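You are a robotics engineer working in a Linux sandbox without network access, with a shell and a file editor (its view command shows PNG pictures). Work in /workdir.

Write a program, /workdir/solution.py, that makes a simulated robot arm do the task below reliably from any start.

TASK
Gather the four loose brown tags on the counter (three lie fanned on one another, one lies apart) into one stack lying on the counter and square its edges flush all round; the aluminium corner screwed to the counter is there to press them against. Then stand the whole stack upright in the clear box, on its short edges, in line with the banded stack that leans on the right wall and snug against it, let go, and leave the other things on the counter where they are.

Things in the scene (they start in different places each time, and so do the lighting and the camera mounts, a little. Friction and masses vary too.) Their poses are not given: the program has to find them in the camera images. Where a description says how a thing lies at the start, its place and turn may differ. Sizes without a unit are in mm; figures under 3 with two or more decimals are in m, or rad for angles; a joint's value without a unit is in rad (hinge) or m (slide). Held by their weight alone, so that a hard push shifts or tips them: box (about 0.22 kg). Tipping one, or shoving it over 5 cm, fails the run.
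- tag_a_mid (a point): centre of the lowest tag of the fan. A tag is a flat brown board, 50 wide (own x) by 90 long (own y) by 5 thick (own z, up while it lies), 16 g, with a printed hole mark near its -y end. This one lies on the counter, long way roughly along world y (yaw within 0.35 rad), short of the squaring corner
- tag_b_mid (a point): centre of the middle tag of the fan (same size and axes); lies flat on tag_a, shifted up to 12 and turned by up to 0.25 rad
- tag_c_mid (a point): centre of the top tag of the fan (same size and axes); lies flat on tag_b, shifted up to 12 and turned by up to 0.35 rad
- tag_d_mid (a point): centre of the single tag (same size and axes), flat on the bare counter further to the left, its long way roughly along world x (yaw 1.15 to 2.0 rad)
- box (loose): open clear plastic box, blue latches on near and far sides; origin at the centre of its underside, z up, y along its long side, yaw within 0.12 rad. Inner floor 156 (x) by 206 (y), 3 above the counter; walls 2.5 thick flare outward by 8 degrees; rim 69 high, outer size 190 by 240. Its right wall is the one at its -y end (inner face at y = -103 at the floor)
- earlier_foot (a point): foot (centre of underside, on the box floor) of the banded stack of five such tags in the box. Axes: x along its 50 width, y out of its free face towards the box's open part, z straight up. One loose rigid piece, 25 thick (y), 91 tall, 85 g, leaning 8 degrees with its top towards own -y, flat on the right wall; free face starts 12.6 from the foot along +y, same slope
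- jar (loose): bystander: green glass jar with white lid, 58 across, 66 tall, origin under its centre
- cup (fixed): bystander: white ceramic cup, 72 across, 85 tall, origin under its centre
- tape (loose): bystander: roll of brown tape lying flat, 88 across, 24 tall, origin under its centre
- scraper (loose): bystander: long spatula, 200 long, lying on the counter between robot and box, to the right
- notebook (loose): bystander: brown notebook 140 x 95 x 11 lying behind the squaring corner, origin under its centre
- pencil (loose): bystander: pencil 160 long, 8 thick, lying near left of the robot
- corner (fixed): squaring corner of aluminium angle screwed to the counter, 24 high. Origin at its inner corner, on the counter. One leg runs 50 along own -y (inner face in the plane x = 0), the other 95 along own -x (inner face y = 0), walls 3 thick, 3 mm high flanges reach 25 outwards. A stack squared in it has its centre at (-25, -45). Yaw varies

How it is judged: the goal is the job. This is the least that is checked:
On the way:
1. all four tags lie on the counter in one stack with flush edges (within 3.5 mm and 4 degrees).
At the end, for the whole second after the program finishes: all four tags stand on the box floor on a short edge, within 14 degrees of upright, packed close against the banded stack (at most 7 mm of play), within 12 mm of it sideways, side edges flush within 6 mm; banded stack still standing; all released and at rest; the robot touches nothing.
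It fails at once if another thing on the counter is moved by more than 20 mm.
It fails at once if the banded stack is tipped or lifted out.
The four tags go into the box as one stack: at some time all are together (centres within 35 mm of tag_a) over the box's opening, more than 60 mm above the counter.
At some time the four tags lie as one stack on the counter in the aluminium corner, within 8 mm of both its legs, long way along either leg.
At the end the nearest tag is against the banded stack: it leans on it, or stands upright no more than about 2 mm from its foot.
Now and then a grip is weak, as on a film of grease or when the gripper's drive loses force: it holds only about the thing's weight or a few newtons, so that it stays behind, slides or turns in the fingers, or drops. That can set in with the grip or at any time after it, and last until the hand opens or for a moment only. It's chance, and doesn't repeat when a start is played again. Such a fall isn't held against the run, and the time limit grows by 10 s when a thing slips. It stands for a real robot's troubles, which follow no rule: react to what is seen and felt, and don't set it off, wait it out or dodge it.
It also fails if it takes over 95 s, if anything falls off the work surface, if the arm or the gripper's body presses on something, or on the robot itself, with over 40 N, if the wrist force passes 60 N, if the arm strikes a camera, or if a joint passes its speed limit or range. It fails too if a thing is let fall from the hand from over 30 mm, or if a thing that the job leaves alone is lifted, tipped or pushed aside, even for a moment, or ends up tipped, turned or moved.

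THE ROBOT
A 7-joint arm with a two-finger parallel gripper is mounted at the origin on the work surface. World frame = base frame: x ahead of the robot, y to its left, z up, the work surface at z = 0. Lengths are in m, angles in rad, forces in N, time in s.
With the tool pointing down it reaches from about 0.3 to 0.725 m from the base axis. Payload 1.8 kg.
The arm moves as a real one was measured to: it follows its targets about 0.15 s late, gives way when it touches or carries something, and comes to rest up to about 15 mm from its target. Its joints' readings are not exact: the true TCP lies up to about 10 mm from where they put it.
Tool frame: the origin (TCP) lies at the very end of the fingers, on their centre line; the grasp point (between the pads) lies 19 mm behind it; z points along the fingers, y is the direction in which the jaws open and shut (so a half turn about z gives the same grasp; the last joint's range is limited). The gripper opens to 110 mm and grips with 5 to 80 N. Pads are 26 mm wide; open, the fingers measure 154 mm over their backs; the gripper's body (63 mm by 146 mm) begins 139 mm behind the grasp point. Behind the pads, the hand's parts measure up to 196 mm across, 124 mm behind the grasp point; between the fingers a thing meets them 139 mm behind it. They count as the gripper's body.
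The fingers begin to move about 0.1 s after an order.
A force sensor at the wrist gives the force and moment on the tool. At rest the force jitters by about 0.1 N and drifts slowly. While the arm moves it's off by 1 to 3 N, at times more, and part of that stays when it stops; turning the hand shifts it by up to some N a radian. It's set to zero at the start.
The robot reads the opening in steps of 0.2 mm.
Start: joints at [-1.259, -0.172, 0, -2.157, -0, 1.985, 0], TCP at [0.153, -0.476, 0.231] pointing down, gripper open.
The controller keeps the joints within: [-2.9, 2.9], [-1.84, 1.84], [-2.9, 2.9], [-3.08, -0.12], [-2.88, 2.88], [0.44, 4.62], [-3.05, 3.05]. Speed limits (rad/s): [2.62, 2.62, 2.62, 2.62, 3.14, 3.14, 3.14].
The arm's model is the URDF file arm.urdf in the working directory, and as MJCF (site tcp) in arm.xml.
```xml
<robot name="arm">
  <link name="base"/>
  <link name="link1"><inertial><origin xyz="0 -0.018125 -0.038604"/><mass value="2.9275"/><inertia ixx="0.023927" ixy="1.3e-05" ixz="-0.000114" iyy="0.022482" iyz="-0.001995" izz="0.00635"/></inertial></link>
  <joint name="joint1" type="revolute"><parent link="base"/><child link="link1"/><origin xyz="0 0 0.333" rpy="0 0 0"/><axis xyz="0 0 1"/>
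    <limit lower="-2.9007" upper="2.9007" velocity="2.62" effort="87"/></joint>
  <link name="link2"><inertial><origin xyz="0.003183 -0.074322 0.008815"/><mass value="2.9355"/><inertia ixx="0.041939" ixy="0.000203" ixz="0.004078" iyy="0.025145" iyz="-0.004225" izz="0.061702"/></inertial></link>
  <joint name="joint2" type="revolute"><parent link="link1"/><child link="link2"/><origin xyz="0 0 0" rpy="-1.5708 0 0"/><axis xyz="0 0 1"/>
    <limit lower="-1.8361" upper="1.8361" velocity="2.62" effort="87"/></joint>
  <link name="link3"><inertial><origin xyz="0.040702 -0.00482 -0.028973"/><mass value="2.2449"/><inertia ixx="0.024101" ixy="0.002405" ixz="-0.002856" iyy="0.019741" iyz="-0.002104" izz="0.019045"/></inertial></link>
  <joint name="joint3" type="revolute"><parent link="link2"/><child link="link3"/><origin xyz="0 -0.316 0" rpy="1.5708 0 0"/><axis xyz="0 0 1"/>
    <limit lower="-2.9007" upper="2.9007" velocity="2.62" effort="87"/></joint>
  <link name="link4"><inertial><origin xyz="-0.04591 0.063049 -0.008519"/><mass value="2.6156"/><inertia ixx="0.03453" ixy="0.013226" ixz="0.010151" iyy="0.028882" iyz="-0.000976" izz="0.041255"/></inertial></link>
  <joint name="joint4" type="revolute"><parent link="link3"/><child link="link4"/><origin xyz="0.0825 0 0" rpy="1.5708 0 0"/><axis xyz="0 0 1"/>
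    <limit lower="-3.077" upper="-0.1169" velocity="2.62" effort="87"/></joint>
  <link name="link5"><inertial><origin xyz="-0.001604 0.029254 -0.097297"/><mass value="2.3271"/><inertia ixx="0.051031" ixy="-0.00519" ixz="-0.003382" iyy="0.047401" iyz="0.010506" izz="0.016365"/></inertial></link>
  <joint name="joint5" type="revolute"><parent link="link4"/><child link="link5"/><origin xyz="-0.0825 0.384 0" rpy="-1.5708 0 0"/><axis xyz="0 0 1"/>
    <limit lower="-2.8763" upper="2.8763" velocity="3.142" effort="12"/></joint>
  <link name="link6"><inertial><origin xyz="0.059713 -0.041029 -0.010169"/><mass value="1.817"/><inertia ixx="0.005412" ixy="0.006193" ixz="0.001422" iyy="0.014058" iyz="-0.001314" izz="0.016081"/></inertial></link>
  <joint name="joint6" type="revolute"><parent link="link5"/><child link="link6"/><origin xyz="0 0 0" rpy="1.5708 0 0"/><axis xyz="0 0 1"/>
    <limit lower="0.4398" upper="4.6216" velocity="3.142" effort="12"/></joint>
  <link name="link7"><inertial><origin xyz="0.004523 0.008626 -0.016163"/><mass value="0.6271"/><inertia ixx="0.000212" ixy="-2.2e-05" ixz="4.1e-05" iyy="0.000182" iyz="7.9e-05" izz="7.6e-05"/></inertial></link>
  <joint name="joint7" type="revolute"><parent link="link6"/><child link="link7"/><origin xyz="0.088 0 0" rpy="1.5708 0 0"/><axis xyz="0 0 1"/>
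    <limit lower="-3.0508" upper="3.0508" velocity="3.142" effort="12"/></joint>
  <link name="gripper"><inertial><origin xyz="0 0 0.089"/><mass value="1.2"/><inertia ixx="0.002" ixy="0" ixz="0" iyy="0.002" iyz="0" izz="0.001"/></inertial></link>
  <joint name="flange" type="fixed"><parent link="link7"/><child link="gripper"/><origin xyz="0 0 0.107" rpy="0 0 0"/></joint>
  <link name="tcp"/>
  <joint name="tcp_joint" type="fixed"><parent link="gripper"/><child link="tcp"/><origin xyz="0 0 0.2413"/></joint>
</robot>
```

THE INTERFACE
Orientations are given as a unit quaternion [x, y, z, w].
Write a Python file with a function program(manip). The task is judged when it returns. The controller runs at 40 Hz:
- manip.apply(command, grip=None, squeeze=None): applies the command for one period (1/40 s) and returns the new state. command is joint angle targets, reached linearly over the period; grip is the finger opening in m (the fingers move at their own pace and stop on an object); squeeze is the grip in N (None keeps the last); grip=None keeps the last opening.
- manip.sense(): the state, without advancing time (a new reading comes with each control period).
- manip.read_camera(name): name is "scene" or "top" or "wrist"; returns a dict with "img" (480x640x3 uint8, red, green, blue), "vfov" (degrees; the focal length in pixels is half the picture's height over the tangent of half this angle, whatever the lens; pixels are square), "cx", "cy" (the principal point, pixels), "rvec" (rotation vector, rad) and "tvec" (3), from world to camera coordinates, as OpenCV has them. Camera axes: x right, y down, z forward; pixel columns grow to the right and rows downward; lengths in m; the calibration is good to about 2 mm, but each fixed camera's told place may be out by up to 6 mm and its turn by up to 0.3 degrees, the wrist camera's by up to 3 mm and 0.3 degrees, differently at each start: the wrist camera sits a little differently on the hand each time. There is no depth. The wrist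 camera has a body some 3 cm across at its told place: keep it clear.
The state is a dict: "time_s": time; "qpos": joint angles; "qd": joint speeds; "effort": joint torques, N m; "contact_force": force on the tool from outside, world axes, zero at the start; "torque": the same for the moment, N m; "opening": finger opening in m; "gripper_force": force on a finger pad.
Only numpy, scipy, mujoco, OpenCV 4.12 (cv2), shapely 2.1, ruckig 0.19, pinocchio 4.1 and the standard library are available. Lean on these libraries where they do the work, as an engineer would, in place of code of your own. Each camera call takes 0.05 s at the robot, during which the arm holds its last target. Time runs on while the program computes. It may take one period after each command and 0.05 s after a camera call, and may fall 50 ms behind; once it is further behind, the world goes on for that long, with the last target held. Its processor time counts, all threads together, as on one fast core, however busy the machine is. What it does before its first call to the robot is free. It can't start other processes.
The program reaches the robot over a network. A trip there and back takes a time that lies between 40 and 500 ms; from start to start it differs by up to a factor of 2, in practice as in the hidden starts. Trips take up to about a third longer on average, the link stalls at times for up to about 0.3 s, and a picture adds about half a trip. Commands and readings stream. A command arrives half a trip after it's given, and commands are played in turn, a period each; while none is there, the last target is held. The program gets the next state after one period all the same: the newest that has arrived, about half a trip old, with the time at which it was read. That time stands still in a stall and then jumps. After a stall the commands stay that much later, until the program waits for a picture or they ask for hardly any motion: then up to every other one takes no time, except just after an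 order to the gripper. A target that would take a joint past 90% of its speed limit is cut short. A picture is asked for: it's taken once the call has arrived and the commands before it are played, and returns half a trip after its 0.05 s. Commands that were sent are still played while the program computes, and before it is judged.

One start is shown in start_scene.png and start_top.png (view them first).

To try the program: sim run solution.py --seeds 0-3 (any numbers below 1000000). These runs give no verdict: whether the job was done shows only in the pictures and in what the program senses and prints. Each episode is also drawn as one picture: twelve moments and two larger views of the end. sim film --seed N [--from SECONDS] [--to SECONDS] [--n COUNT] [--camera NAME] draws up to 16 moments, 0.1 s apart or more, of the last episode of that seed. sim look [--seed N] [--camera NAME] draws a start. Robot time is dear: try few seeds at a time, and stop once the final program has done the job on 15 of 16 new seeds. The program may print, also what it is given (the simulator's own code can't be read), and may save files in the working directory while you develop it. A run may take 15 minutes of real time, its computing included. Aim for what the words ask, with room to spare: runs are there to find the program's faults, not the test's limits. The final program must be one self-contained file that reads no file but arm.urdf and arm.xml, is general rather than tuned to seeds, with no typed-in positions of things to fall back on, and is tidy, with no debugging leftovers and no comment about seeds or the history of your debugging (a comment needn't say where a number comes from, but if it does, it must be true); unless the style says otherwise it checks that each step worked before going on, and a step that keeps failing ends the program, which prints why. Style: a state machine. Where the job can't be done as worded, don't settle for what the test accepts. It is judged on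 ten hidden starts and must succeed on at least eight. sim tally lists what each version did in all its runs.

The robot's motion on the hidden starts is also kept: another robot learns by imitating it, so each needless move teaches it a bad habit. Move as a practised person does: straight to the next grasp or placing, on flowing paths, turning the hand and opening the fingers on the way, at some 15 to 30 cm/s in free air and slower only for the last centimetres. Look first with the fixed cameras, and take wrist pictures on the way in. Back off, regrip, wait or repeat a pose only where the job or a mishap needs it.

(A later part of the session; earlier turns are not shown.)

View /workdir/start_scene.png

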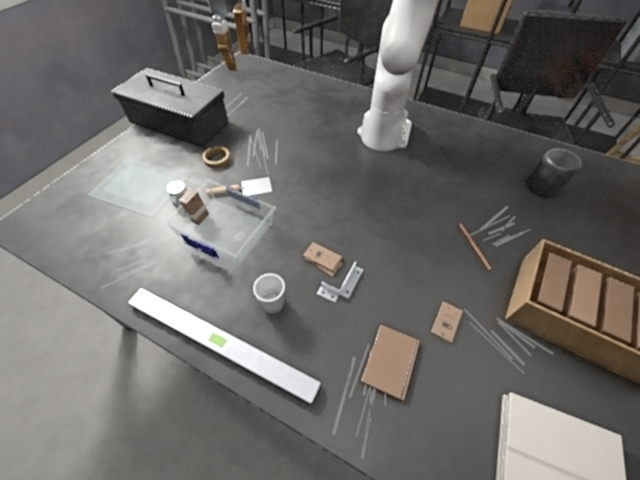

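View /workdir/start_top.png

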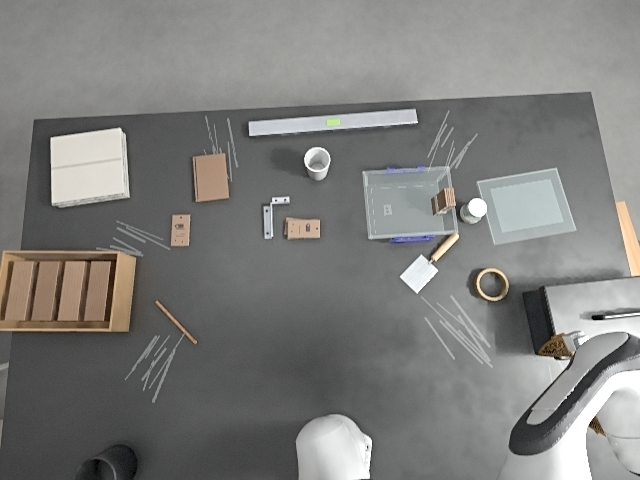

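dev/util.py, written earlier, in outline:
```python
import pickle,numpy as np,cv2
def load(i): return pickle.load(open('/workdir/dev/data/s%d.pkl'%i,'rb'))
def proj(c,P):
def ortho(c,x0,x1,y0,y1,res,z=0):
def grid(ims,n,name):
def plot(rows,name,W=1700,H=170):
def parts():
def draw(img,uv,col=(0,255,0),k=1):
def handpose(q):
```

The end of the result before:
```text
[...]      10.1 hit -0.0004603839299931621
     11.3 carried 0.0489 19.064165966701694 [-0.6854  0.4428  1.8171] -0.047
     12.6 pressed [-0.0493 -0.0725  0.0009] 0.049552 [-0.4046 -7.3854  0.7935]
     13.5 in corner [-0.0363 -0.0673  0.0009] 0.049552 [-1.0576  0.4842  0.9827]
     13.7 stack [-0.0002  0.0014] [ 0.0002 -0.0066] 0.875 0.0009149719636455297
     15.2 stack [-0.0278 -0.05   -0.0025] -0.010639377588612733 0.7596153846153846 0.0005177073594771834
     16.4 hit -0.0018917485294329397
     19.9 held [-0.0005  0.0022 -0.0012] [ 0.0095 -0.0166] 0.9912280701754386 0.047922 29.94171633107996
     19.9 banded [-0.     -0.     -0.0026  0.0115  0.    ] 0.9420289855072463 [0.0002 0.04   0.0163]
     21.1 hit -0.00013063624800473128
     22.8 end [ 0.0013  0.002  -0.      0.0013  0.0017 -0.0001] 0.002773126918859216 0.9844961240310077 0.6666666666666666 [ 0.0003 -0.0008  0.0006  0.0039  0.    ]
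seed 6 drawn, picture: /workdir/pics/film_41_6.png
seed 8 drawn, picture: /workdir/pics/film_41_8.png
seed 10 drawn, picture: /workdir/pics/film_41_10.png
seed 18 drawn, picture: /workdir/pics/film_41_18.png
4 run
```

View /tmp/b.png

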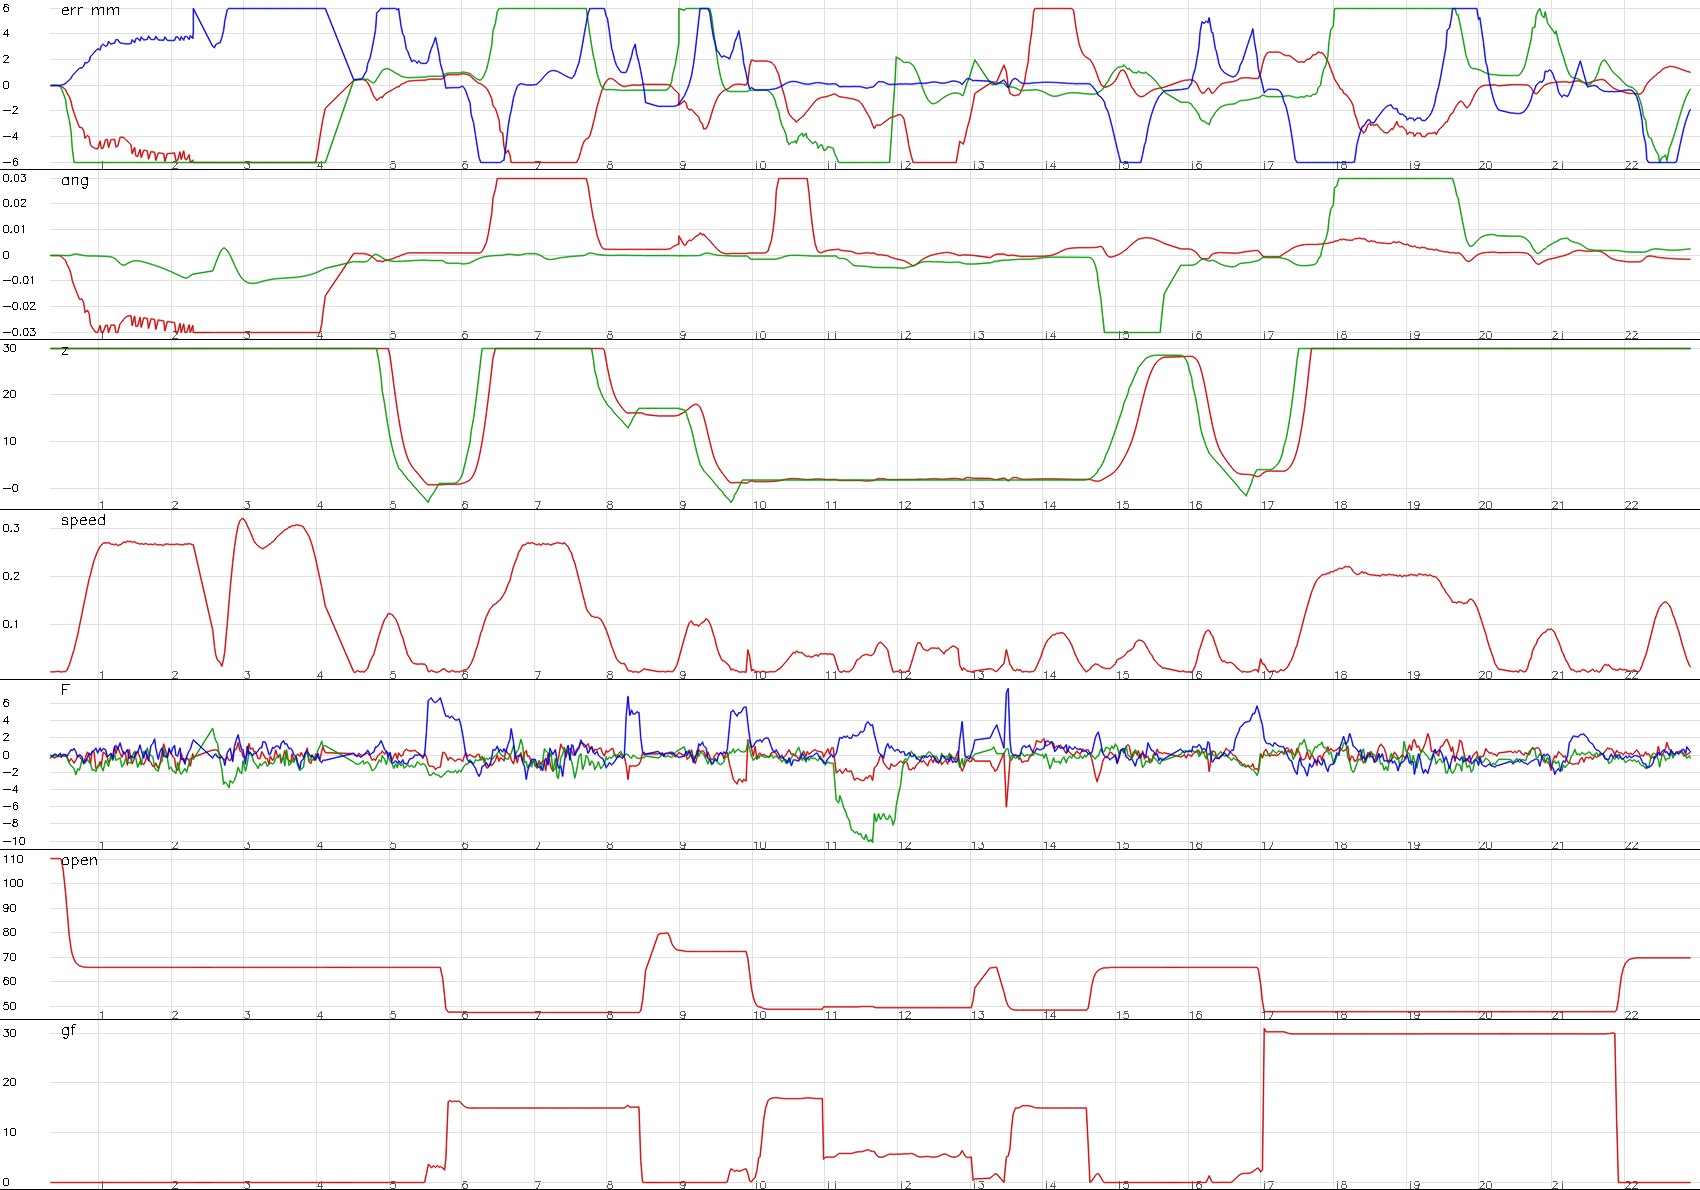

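```bash
cd /workdir/dev; cat > pr.py <<'E'
import sys
from util import *
exec(parts())
import os;os.chdir('/workdir')
rows=[]
for arg in sys.argv[1:]:
    sd,t0,t1=arg.split(':');log,pics=pickle.load(open('dev/data/r%s.pkl'%sd,'rb'))
    class Fk:
        def sense(s): return log[0][1]
    a=Arm(Fk());L=[l for l in log if float(t0)<l[1]['time_s']<float(t1)];c=L[-1][3].copy();P=[]
    for l in L: a.state=l[1];P.append(a.measured()[:3])
    n=np.arange(len(L))/40+float(t0);P=to_local(c,P)*1e3;R=to_local(c,[l[3][:3] for l in L])*1e3
    rows+=[(sd+' y ref, meas; x ref, meas',n,np.c_[R[:,1],P[:,1],R[:,0],P[:,0]].clip(-25,30)),('F',n,np.array([l[1]['contact_force'] for l in L])@turn(c[3])),('open,gf/10',n,np.array([[min(l[1]['opening']*1e3,54)-48,l[1]['gripper_force']/10] for l in L]))]
plot(rows,'/tmp/a.png',H=190)
E
python pr.py 10:11:14.1 6:11:13.7 6:14.9:17.2
```

View /tmp/a.png

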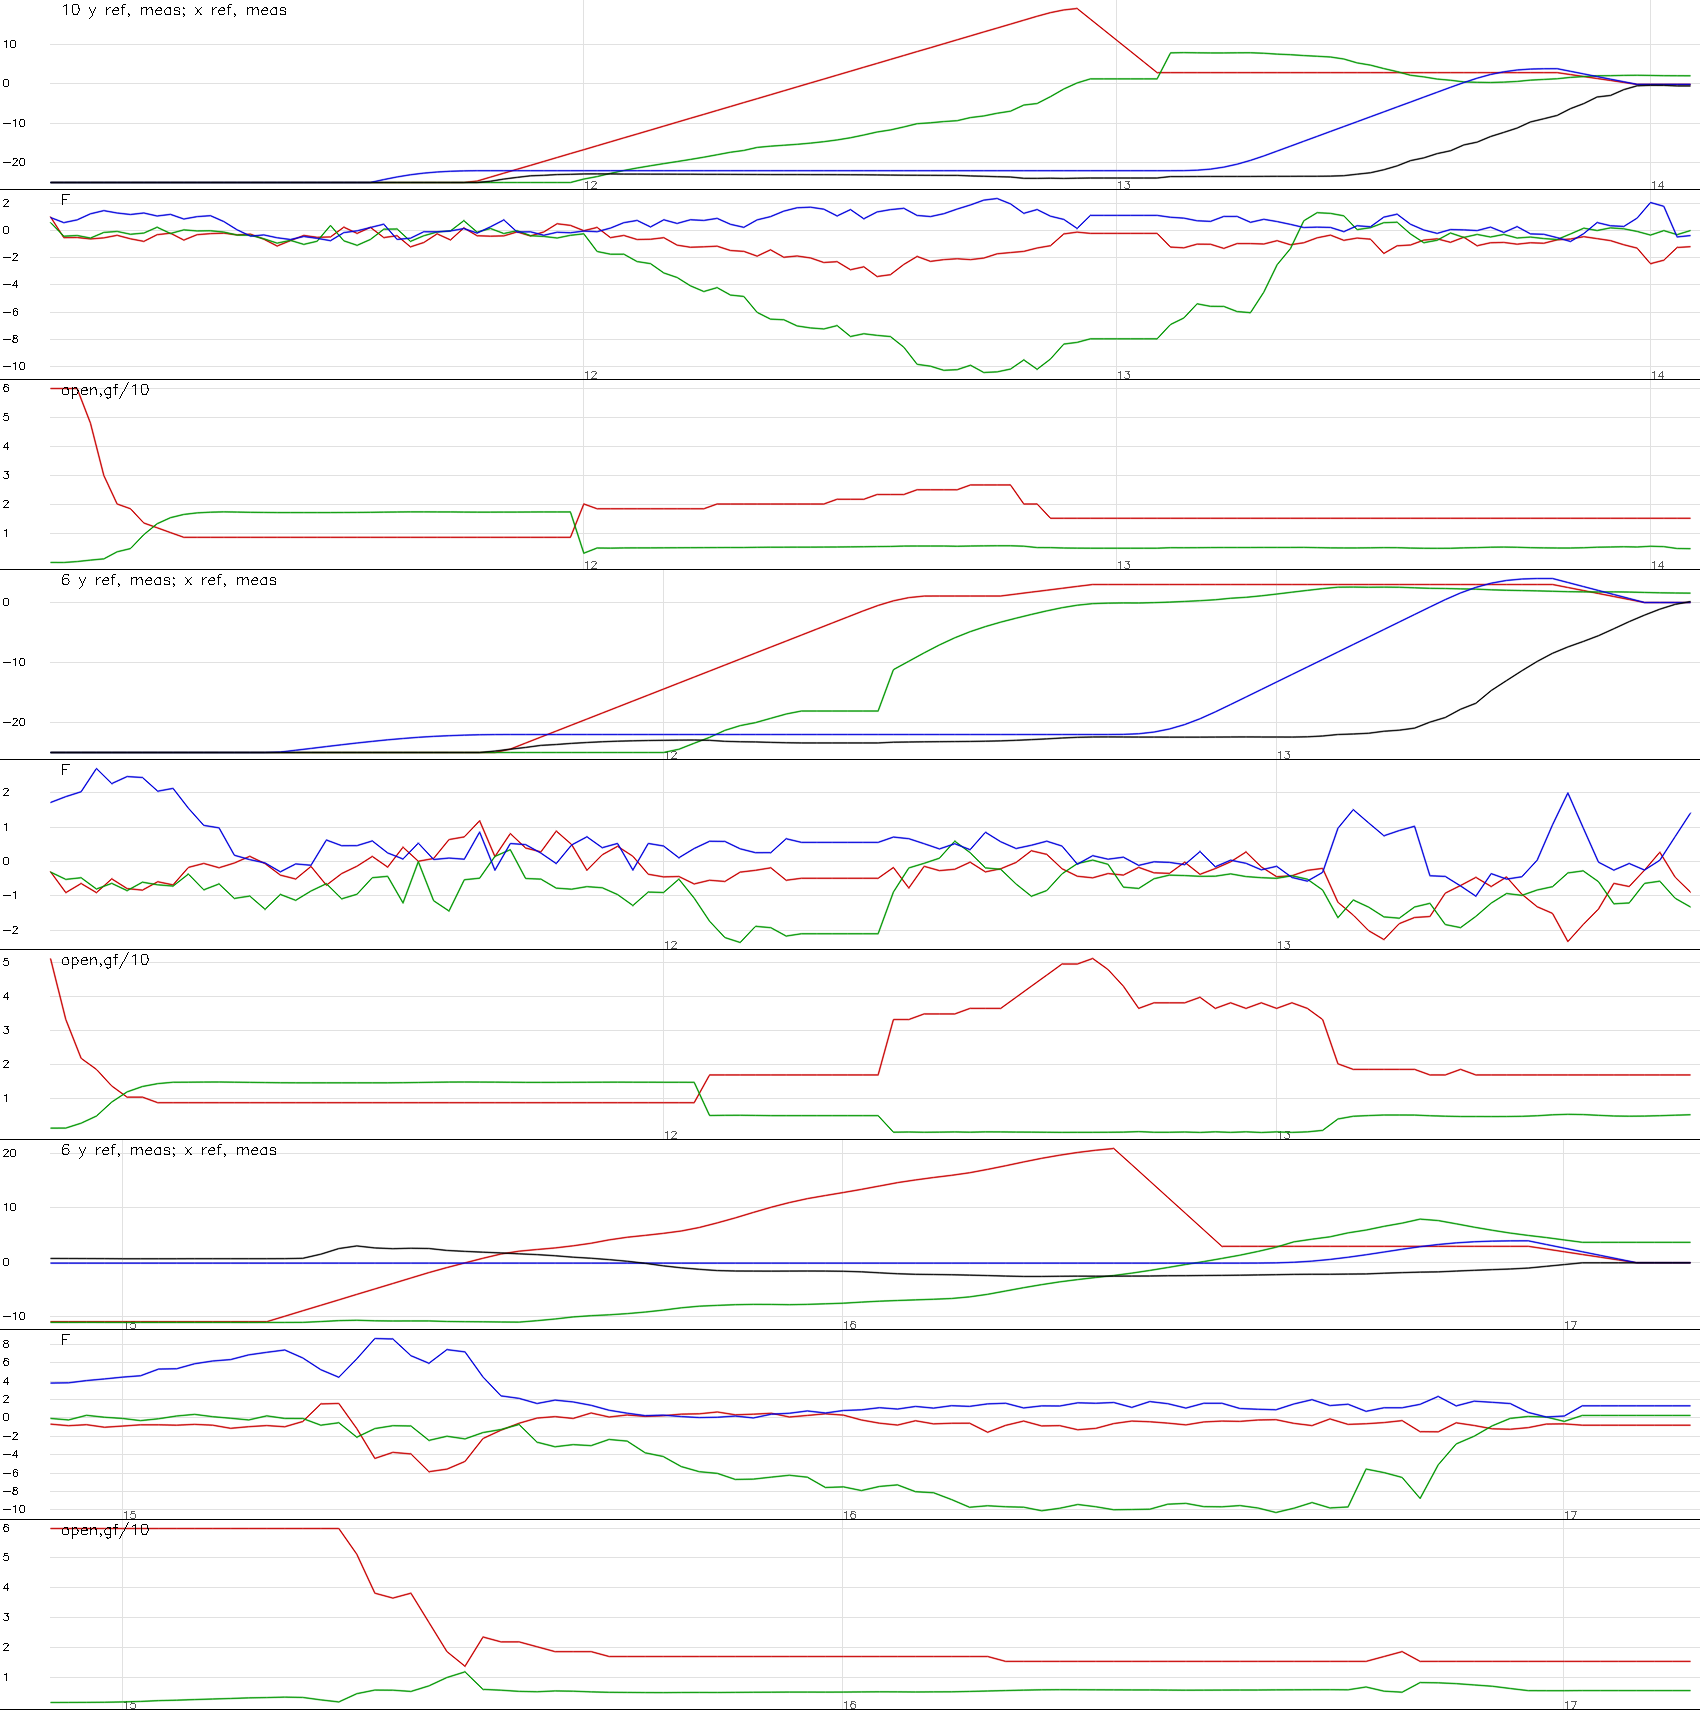

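```bash
cd /workdir/dev; cat > ends.py <<'E'
import sys
from util import *
ims=[]
for sd in sys.argv[1:]:
    log,pics=pickle.load(open('data/r%s.pkl'%sd,'rb'));im=cv2.resize(pics[-1]['img'][185:395,260:420],None,fx=3,fy=3,interpolation=cv2.INTER_CUBIC);cv2.putText(im,sd,(5,25),0,.8,(0,255,0),2);ims.append(im)
grid(ims,4,'/tmp/a.png')
E
python ends.py 6 8 10 18 4 5 7 9
```

View /tmp/a.png

View /workdir/pics/film_41_8.png

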